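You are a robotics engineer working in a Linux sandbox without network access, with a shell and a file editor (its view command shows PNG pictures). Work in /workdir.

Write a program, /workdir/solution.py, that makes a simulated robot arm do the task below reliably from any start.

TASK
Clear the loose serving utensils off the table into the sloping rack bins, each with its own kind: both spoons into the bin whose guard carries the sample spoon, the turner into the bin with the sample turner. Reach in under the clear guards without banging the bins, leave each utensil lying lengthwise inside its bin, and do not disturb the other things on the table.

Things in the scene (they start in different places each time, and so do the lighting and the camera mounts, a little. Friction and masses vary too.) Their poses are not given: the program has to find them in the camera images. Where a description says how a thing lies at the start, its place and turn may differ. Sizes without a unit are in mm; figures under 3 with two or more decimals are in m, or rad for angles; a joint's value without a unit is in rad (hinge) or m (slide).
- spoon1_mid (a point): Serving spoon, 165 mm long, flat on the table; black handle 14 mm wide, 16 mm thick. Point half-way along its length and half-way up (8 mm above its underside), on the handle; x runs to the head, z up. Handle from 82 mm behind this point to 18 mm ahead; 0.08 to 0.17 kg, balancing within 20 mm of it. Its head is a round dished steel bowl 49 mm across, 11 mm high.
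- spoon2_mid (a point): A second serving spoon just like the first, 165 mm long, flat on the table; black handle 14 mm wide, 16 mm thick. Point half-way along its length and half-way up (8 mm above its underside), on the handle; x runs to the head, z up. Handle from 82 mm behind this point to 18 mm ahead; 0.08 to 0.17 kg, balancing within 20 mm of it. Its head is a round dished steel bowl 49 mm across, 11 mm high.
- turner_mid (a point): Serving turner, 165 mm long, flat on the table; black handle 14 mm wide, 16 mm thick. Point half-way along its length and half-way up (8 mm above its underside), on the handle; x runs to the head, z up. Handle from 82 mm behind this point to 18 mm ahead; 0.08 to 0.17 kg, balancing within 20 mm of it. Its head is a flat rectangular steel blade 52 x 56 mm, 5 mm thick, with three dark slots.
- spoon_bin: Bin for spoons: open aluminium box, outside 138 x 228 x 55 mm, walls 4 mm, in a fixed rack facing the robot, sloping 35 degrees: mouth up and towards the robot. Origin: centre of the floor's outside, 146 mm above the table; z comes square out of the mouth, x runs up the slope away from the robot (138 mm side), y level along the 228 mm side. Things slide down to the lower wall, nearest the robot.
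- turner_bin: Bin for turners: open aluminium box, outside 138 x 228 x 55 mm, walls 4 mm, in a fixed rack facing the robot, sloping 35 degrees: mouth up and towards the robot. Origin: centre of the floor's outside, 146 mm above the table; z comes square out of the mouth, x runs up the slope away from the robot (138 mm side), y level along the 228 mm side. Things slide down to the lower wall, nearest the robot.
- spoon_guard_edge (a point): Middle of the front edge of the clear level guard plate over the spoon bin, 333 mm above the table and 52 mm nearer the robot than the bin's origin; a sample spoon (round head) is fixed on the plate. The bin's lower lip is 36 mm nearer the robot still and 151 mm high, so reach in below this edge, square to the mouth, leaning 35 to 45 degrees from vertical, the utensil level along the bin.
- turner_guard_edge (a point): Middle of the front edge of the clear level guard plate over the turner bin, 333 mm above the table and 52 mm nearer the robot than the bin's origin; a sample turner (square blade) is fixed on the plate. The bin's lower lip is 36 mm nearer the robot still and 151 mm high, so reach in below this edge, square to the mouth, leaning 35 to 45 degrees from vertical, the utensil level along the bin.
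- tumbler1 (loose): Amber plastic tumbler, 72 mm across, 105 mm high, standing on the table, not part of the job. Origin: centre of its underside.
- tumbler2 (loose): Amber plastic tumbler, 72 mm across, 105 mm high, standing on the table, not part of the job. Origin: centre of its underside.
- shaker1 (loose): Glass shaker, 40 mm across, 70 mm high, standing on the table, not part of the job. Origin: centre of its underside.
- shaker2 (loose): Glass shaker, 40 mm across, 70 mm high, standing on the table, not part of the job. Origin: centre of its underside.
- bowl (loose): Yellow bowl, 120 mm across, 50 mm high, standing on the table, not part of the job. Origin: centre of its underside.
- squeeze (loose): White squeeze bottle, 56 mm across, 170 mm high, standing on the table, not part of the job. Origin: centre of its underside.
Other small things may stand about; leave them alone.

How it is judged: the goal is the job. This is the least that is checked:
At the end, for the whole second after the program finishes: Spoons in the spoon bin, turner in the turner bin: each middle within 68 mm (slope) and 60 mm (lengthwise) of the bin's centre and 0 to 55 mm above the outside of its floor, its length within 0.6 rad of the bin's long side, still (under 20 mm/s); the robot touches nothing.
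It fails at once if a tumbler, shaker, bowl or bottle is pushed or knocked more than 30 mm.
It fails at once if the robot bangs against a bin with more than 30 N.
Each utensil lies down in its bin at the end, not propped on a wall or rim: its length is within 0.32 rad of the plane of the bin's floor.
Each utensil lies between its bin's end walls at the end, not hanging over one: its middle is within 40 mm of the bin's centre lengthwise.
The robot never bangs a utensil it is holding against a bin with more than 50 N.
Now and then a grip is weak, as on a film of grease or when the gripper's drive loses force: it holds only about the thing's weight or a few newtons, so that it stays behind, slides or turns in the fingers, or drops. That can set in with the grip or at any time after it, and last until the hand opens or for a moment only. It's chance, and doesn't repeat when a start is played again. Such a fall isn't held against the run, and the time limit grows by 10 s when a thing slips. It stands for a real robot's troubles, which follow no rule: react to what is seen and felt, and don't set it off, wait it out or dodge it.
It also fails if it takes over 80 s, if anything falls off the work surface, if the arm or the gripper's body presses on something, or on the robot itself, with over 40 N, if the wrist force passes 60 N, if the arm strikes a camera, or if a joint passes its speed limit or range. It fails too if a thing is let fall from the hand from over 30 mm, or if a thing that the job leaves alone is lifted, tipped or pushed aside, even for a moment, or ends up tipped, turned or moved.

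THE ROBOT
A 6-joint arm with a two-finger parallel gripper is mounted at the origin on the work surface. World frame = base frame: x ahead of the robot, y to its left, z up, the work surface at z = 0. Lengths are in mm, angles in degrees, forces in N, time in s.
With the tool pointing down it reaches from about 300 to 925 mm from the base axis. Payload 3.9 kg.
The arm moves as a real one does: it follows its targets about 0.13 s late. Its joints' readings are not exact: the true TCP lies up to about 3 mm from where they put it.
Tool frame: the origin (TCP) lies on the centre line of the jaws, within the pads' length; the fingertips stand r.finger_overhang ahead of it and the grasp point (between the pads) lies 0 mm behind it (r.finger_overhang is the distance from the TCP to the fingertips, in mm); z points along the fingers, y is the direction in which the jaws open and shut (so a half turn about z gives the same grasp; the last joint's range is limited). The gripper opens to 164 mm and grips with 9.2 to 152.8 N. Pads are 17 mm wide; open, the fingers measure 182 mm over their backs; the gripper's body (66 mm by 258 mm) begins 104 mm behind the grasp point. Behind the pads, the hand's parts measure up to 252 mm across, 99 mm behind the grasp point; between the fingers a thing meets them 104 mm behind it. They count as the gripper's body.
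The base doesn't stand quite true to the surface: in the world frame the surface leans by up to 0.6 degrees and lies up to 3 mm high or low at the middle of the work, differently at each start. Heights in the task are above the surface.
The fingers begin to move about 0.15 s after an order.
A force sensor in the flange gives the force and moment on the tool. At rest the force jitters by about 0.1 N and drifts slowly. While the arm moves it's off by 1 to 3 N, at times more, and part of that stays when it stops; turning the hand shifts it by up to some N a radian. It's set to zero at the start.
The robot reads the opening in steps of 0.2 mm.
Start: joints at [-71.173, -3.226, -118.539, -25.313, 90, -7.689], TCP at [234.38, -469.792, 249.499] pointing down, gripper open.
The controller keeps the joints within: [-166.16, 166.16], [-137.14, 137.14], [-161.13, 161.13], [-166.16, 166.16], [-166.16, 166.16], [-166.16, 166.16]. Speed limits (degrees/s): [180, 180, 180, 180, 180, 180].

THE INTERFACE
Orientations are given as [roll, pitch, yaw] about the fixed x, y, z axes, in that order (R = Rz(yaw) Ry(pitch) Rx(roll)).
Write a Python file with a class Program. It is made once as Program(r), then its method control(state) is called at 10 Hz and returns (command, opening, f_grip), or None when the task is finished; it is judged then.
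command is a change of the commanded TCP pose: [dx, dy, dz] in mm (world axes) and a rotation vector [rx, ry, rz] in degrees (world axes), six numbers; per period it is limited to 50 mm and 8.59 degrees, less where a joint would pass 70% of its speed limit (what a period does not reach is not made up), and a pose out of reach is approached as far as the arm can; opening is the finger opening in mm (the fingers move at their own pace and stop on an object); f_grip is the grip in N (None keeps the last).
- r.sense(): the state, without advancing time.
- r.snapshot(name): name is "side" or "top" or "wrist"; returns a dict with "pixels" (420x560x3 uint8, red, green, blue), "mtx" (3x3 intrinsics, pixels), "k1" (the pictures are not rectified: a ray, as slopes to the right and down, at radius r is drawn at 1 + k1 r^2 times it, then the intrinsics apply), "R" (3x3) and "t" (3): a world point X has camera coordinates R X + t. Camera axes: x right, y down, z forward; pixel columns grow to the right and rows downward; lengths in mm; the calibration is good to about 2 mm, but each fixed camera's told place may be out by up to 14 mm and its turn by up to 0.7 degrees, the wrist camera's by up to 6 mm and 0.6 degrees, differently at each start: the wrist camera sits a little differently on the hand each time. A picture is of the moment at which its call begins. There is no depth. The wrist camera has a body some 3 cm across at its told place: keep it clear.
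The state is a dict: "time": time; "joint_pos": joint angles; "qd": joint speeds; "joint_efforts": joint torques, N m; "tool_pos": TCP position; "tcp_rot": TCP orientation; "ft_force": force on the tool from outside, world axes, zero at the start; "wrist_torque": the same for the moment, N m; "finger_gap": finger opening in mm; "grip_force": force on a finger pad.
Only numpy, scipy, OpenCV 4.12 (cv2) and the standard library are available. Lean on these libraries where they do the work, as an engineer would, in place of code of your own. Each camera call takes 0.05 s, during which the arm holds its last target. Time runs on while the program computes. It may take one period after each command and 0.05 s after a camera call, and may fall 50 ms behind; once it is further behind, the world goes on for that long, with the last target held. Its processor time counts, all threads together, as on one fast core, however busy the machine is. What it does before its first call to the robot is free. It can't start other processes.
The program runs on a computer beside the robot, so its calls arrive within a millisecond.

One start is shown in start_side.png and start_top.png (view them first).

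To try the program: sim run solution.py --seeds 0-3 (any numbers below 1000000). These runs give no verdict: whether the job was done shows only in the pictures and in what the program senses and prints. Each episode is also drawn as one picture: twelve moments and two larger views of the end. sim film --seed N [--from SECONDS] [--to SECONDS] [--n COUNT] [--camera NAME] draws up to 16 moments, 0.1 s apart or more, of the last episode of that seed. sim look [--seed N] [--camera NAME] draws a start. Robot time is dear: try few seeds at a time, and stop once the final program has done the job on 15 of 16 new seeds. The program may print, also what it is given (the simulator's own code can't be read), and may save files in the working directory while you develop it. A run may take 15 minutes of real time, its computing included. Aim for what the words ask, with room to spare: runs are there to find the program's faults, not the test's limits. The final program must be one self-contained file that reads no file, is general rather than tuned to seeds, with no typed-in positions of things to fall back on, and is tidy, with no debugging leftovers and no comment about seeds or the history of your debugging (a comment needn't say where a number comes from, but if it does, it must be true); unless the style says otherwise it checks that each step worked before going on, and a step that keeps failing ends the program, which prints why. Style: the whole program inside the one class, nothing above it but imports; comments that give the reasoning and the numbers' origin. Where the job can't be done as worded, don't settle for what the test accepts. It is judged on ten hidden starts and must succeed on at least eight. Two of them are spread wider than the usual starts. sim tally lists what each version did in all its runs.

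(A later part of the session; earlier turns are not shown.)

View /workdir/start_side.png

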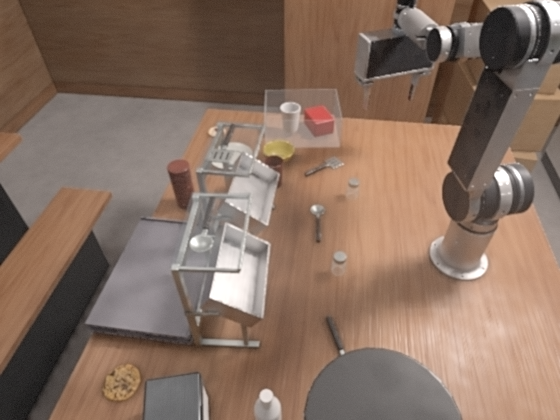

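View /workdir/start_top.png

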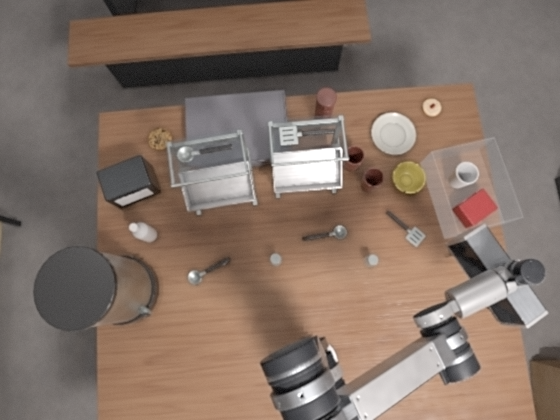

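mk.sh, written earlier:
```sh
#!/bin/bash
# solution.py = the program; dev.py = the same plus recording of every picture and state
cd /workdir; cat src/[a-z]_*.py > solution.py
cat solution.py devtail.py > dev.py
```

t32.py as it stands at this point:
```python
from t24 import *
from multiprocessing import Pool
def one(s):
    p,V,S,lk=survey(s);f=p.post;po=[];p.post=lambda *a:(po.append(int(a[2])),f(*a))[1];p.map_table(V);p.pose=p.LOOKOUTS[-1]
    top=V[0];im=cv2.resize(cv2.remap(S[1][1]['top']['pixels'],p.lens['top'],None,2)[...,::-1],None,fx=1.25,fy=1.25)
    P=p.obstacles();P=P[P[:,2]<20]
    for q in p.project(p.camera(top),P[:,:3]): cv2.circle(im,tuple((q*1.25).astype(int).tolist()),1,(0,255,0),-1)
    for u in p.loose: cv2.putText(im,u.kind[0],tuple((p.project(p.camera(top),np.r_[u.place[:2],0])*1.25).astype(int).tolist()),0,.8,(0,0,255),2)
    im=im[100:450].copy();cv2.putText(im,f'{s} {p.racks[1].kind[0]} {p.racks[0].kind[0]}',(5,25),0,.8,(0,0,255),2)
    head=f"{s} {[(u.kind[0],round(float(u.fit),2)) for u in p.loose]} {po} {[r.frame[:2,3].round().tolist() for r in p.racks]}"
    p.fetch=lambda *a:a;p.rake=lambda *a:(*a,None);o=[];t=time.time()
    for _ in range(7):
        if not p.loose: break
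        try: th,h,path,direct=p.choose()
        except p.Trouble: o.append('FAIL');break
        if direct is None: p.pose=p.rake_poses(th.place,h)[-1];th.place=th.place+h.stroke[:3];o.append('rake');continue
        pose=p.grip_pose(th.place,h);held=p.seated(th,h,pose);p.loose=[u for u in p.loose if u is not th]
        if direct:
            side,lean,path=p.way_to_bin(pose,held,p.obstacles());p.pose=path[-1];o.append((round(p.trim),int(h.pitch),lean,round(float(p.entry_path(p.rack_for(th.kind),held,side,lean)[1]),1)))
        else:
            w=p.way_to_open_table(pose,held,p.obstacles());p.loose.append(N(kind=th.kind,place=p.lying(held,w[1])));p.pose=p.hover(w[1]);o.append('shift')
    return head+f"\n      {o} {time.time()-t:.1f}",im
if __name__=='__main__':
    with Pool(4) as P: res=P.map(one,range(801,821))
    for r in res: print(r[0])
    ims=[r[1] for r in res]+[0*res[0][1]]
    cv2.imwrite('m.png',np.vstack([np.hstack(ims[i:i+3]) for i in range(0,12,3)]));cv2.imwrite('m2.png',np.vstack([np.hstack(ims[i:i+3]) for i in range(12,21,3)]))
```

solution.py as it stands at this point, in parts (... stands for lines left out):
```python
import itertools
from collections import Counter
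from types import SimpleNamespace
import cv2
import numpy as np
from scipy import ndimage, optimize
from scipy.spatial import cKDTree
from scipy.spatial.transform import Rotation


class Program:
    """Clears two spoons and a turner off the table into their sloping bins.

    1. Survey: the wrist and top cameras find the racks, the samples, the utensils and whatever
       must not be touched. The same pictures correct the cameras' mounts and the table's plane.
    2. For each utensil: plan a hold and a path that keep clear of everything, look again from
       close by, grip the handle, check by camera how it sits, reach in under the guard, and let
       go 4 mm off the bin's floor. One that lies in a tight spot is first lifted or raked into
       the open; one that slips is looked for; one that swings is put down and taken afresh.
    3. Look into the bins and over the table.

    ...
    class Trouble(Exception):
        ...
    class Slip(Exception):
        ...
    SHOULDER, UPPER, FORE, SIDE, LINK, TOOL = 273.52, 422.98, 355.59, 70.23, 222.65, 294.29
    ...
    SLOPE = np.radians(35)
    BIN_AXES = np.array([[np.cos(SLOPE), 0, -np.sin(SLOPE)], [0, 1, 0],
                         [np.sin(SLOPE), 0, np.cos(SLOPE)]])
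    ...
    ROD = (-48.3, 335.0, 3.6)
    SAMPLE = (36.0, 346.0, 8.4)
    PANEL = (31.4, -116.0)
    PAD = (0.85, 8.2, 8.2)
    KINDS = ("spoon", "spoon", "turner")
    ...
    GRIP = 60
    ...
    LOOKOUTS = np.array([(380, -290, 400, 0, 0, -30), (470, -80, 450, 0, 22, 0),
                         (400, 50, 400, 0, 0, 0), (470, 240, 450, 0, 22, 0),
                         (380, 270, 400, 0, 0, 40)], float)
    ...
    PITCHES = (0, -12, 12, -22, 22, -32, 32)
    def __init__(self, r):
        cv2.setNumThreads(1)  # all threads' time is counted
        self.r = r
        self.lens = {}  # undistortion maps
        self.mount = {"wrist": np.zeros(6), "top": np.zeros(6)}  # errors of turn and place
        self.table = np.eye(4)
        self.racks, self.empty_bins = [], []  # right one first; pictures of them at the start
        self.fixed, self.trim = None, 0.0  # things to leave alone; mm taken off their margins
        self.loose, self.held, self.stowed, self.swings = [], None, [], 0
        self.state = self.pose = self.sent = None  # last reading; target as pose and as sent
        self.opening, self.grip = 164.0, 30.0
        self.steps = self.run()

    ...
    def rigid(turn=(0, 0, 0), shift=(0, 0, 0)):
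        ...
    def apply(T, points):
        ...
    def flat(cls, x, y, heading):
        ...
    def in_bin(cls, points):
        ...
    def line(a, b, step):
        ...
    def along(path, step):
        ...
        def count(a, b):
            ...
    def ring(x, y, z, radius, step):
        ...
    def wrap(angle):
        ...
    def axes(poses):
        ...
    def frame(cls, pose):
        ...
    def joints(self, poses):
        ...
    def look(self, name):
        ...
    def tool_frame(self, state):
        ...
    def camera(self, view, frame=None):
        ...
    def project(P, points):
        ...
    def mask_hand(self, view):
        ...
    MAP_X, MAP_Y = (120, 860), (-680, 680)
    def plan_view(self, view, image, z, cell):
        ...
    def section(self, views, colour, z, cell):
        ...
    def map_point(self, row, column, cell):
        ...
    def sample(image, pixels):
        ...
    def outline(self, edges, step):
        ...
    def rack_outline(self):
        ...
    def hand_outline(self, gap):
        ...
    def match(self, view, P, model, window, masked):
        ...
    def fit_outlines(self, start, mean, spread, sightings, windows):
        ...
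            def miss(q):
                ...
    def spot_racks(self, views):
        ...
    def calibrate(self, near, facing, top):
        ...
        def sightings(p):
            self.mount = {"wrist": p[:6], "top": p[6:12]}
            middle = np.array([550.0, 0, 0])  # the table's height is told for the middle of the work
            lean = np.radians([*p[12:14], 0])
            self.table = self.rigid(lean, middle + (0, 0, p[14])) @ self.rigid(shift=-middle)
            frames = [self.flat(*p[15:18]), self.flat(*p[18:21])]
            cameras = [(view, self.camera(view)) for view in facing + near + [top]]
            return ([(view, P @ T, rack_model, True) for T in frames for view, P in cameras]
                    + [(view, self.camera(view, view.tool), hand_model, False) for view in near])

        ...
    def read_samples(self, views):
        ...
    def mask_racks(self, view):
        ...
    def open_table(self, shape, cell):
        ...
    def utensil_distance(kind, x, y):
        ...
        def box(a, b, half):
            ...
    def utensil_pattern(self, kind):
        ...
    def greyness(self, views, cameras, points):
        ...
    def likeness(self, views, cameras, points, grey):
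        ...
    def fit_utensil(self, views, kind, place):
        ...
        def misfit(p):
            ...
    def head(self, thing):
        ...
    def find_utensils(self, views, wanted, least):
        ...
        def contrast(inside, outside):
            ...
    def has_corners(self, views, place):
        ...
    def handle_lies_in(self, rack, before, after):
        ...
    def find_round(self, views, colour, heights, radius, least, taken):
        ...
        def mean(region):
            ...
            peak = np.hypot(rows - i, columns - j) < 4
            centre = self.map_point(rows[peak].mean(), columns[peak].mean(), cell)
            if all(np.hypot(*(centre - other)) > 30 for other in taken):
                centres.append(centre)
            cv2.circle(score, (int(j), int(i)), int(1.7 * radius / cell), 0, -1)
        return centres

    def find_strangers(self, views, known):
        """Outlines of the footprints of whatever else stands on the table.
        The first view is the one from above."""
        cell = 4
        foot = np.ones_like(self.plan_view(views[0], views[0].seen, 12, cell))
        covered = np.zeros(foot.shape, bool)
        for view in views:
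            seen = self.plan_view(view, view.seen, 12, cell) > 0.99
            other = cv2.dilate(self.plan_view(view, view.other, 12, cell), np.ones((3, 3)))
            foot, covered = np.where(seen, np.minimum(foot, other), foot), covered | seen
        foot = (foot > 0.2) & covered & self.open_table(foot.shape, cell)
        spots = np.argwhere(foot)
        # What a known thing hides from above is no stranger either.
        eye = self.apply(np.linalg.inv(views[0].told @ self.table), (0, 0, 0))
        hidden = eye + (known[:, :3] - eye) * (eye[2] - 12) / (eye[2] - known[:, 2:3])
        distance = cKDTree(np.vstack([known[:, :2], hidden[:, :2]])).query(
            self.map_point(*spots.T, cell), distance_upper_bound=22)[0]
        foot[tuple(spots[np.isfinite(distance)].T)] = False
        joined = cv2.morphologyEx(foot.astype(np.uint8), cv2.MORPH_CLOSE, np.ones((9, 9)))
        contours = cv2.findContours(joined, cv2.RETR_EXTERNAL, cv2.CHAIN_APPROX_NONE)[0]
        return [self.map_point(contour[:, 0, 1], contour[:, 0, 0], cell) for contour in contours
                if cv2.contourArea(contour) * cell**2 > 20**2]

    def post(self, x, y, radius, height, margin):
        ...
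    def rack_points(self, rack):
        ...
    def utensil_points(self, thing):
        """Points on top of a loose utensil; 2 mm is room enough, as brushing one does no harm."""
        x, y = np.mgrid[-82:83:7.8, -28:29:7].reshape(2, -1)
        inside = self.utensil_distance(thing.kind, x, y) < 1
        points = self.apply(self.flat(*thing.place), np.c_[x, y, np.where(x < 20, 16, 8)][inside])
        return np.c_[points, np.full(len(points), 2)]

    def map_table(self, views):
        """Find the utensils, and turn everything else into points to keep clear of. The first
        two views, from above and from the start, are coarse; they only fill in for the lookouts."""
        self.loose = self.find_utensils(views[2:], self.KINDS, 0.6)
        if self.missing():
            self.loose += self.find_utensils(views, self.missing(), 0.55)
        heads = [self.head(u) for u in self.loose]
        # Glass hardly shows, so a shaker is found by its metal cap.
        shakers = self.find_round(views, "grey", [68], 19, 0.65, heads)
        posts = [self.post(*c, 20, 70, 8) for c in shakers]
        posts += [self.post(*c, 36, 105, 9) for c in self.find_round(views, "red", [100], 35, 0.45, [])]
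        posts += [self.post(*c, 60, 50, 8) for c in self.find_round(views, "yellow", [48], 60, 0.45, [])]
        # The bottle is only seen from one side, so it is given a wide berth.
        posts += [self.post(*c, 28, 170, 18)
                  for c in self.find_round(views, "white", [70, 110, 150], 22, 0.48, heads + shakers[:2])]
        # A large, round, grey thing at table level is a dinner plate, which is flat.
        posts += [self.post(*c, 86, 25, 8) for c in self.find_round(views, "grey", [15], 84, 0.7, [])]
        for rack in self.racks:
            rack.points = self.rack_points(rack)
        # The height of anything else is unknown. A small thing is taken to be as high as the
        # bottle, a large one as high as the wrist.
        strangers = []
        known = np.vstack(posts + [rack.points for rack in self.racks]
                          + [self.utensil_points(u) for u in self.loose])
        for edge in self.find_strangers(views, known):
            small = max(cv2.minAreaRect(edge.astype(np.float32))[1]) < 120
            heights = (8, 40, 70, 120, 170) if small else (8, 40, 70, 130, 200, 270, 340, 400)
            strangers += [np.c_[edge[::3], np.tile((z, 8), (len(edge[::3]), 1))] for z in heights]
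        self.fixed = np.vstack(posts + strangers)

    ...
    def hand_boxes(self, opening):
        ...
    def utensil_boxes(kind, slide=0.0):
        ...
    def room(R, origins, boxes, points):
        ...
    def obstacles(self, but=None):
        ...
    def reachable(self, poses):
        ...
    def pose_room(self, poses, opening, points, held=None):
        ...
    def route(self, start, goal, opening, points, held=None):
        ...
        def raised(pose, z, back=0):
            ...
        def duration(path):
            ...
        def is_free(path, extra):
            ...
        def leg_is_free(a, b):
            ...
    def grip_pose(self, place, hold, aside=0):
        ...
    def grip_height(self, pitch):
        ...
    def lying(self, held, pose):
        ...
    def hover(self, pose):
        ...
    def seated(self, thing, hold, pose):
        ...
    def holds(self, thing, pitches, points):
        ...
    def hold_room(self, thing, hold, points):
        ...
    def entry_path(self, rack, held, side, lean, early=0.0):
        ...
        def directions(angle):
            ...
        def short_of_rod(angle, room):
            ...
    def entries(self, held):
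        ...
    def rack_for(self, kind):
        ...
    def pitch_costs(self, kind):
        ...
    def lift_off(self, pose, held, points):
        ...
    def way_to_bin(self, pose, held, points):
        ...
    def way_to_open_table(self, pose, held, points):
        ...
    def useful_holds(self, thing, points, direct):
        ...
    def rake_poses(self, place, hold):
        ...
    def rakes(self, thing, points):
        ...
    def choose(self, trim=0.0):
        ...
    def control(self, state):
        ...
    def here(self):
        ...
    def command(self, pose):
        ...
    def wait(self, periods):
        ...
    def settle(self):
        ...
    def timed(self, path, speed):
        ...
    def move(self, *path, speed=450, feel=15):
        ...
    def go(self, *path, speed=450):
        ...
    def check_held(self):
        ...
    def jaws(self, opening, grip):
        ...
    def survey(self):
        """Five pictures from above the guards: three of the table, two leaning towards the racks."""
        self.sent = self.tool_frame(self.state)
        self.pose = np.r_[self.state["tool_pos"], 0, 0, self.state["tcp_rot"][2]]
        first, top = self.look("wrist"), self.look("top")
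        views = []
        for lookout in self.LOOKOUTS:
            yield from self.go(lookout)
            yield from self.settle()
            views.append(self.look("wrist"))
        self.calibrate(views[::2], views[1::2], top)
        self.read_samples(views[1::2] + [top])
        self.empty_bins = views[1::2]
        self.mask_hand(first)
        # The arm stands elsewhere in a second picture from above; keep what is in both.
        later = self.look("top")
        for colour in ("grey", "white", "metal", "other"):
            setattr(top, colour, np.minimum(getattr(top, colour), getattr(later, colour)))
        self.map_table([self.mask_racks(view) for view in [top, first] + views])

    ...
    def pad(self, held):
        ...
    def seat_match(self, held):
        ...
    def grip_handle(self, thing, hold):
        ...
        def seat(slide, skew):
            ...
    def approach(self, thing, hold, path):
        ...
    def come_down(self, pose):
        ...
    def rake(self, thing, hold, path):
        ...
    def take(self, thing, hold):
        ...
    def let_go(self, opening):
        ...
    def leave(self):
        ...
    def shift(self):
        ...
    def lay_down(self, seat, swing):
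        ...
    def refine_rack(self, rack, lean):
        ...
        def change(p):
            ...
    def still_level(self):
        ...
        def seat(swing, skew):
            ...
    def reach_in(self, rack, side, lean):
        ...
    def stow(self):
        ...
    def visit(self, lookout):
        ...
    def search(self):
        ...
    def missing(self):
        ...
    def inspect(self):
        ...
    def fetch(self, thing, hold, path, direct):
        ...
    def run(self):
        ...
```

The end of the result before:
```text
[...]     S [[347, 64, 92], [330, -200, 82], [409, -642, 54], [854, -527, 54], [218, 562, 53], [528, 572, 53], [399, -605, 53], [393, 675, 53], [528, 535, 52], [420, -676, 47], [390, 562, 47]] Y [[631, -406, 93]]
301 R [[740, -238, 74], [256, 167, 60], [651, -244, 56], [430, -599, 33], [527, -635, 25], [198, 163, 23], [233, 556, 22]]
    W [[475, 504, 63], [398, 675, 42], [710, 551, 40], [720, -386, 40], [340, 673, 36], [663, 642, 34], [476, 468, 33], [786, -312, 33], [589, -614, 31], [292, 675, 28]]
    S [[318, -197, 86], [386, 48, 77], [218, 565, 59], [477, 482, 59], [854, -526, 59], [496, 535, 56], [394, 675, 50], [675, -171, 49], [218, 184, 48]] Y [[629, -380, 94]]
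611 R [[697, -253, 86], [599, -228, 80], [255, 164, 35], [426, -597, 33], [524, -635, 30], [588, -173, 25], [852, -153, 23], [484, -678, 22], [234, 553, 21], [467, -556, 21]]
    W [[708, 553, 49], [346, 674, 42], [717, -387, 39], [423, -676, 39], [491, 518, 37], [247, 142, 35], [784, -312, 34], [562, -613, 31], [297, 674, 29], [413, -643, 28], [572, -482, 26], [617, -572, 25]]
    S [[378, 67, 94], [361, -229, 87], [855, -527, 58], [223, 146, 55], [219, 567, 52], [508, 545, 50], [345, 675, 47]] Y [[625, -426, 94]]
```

```bash
cd /workdir && python3 - <<'E'
def edit(f,*pairs):
    s=open(f).read()
    for a,b in pairs:
        assert s.count(a)==1,(f,a,s.count(a))
        s=s.replace(a,b)
    open(f,'w').write(s)
f='src/d_find.py';s=open(f).read()
a=s.index('        contours = cv2.findContours(joined');b=s.index("    def post(")
s=s[:a]+'''        # Heights are unknown: a small thing may be as high as the bottle, a large one as the wrist.
        height = np.zeros(foot.shape, np.float32)
        for contour in cv2.findContours(joined, cv2.RETR_EXTERNAL, cv2.CHAIN_APPROX_NONE)[0]:
            if cv2.contourArea(contour) * cell**2 > 20**2:
                cv2.fillPoly(height, [contour], 170 if max(cv2.minAreaRect(contour)[1]) * cell < 120 else 400)
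        # Glare on the wood looks like a thing from above, but not from the side. So wherever the
        # side camera sees bare wood on its half of the table, the layers are cut away. Its
        # told errors come to 28 mm there.
        y = self.map_point(0 * foot[0], np.arange(foot.shape[1]), cell)[:, 1]
        far_half = y * np.linalg.inv(side.told)[1, 3] < 0
        doubt = cv2.getStructuringElement(cv2.MORPH_ELLIPSE, (15, 15))
        points, levels = [np.empty((0, 4))], (8, 8, 40, 70, 105, 140, 175, 220, 270, 330, 400)
        for low, high in zip(levels, levels[1:]):
            bare = cv2.erode(self.plan_view(side, side.seen * (1 - side.other), low, cell), doubt) > 0.8
            height[bare & ~far_half] = 0
            layer = (height > low).astype(np.uint8)
            for contour in cv2.findContours(layer, cv2.RETR_EXTERNAL, cv2.CHAIN_APPROX_NONE)[0]:
                edge = self.map_point(contour[::3, 0, 1], contour[::3, 0, 0], cell)
                points.append(np.c_[edge, np.tile((high, 10), (len(edge), 1))])
        return np.vstack(points)

'''+s[b:]
a=s.index("        # The height of anything else is unknown.")
s=s[:a]+'''        known = np.vstack(posts + [rack.points for rack in self.racks]
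                          + [self.utensil_points(u) for u in self.loose])
        self.fixed = np.vstack(posts + [self.find_strangers(views, side, known)])

'''
open(f,'w').write(s)
edit(f,
('''    def find_strangers(self, views, known):
        """Outlines of the footprints of whatever else stands on the table.
''','''    def find_strangers(self, views, side, known):
        """Points round whatever else stands on the table: its footprint is bare wood in no view.
'''),
("def map_table(self, views):","def map_table(self, views, side):"),
('"red", [100], 35, 0.45, [])','"red", [100], 35, 0.36, [])'))
edit('src/f_move.py',("[top, first] + views])","[top, first] + views], self.look(\"side\"))"))
edit('src/a_head.py',('''{"wrist": np.zeros(6), "top": np.zeros(6)}  # errors of turn and place''','''dict.fromkeys(("wrist", "top", "side"), np.zeros(6))  # errors of turn and place'''),
("the wrist and top cameras find the racks","the cameras find the racks"),
("""the samples, the utensils and whatever
       must not be touched. The same pictures correct the cameras' mounts and the table's plane.""","""the samples, the utensils and whatever must not be
       touched. The same pictures correct the cameras' mounts and the table's plane."""))
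edit('src/c_see.py',('''self.mount = {"wrist": p[:6], "top": p[6:12]}''','''self.mount.update(wrist=p[:6], top=p[6:12])'''))
s=open('t32.py').read().replace("p.map_table(V)","p.map_table(V,lk(len(S)-1))").replace("P=P[P[:,2]<20]","P=P[P[:,2]<20];Q=p.fixed[(p.fixed[:,3]==10)&(p.fixed[:,2]>200)]").replace("    for u in p.loose: cv2.putText","    for q in p.project(p.camera(top),Q[:,:3]*(1,1,0)): cv2.circle(im,tuple((q*1.25).astype(int).tolist()),1,(255,0,0),-1)\n    for u in p.loose: cv2.putText");open('t32.py','w').write(s)
E
./mk.sh;awk 'length>112{print FNR": "length}' solution.py; OMP_NUM_THREADS=1 OPENBLAS_NUM_THREADS=1 python3 t32.py | grep -v '^8'
```

View /workdir/m.png

View /workdir/m2.png

```text
      [(0, 22, 58, 10.2), (0, -22, 58, 10.2), (0, -12, 56.5, 9.3)] 0.7
      [(0, 0, 58, 10.2), (0, 0, 58, 10.2), (0, 12, 55, 8.1)] 0.7
      [(0, 0, 58, 10.2), (0, -22, 58, 10.2), (0, 22, 58, 10.2)] 0.6
      [(0, 0, 58, 10.2), (0, 0, 58, 10.2), (0, 12, 58, 10.2)] 1.0
      [(0, 0, 58, 10.2), (0, -32, 58, 7.6), 'FAIL'] 12.0
      [(0, 0, 58, 10.2), (0, 0, 58, 10.2), (0, -22, 58, 10.2)] 0.7
      [(0, -12, 55, 8.1), (0, 12, 56.5, 9.3), (0, 22, 55, 6.3)] 1.3
      [(0, 0, 58, 10.2), (0, 0, 58, 10.2), (0, 22, 58, 10.2)] 0.6
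      [(0, 12, 56.5, 9.3), (0, -22, 56.5, 8.2), (0, -22, 55, 6.3)] 0.9
      [(0, 0, 58, 10.2), (0, -22, 56.5, 8.2), (0, -22, 56.5, 8.2)] 0.8
      [(0, 12, 56.5, 9.3), (0, -12, 58, 10.2), (0, -12, 58, 10.2)] 0.8
      [(0, 22, 58, 10.2), (0, 0, 58, 10.2), 'rake', 'shift', (0, 22, 58, 10.2)] 7.4
      [(0, 0, 58, 10.2), (0, 22, 56.5, 8.2), (0, -22, 56.5, 8.2)] 0.8
      [(0, -22, 58, 10.2), (0, -22, 55, 6.3), 'shift', (0, 22, 58, 10.2)] 3.0
      [(0, 0, 58, 10.2), (0, 22, 56.5, 8.2), (0, -32, 58, 7.6)] 1.1
      [(0, 0, 58, 10.2), (0, 0, 58, 10.2), (0, -22, 56.5, 8.2)] 0.7
      [(0, 32, 58, 7.6), (0, 22, 58, 10.2), 'shift', (0, 12, 58, 10.2)] 1.3
      [(0, -12, 58, 10.2), (0, 22, 58, 10.2), (0, -22, 55, 6.3)] 0.8
      [(0, 0, 58, 10.2), (0, 0, 58, 10.2), (0, -22, 56.5, 8.2)] 1.1
      [(0, 0, 58, 10.2), (0, 22, 56.5, 8.2), 'shift', (0, 22, 56.5, 8.2)] 1.5
```

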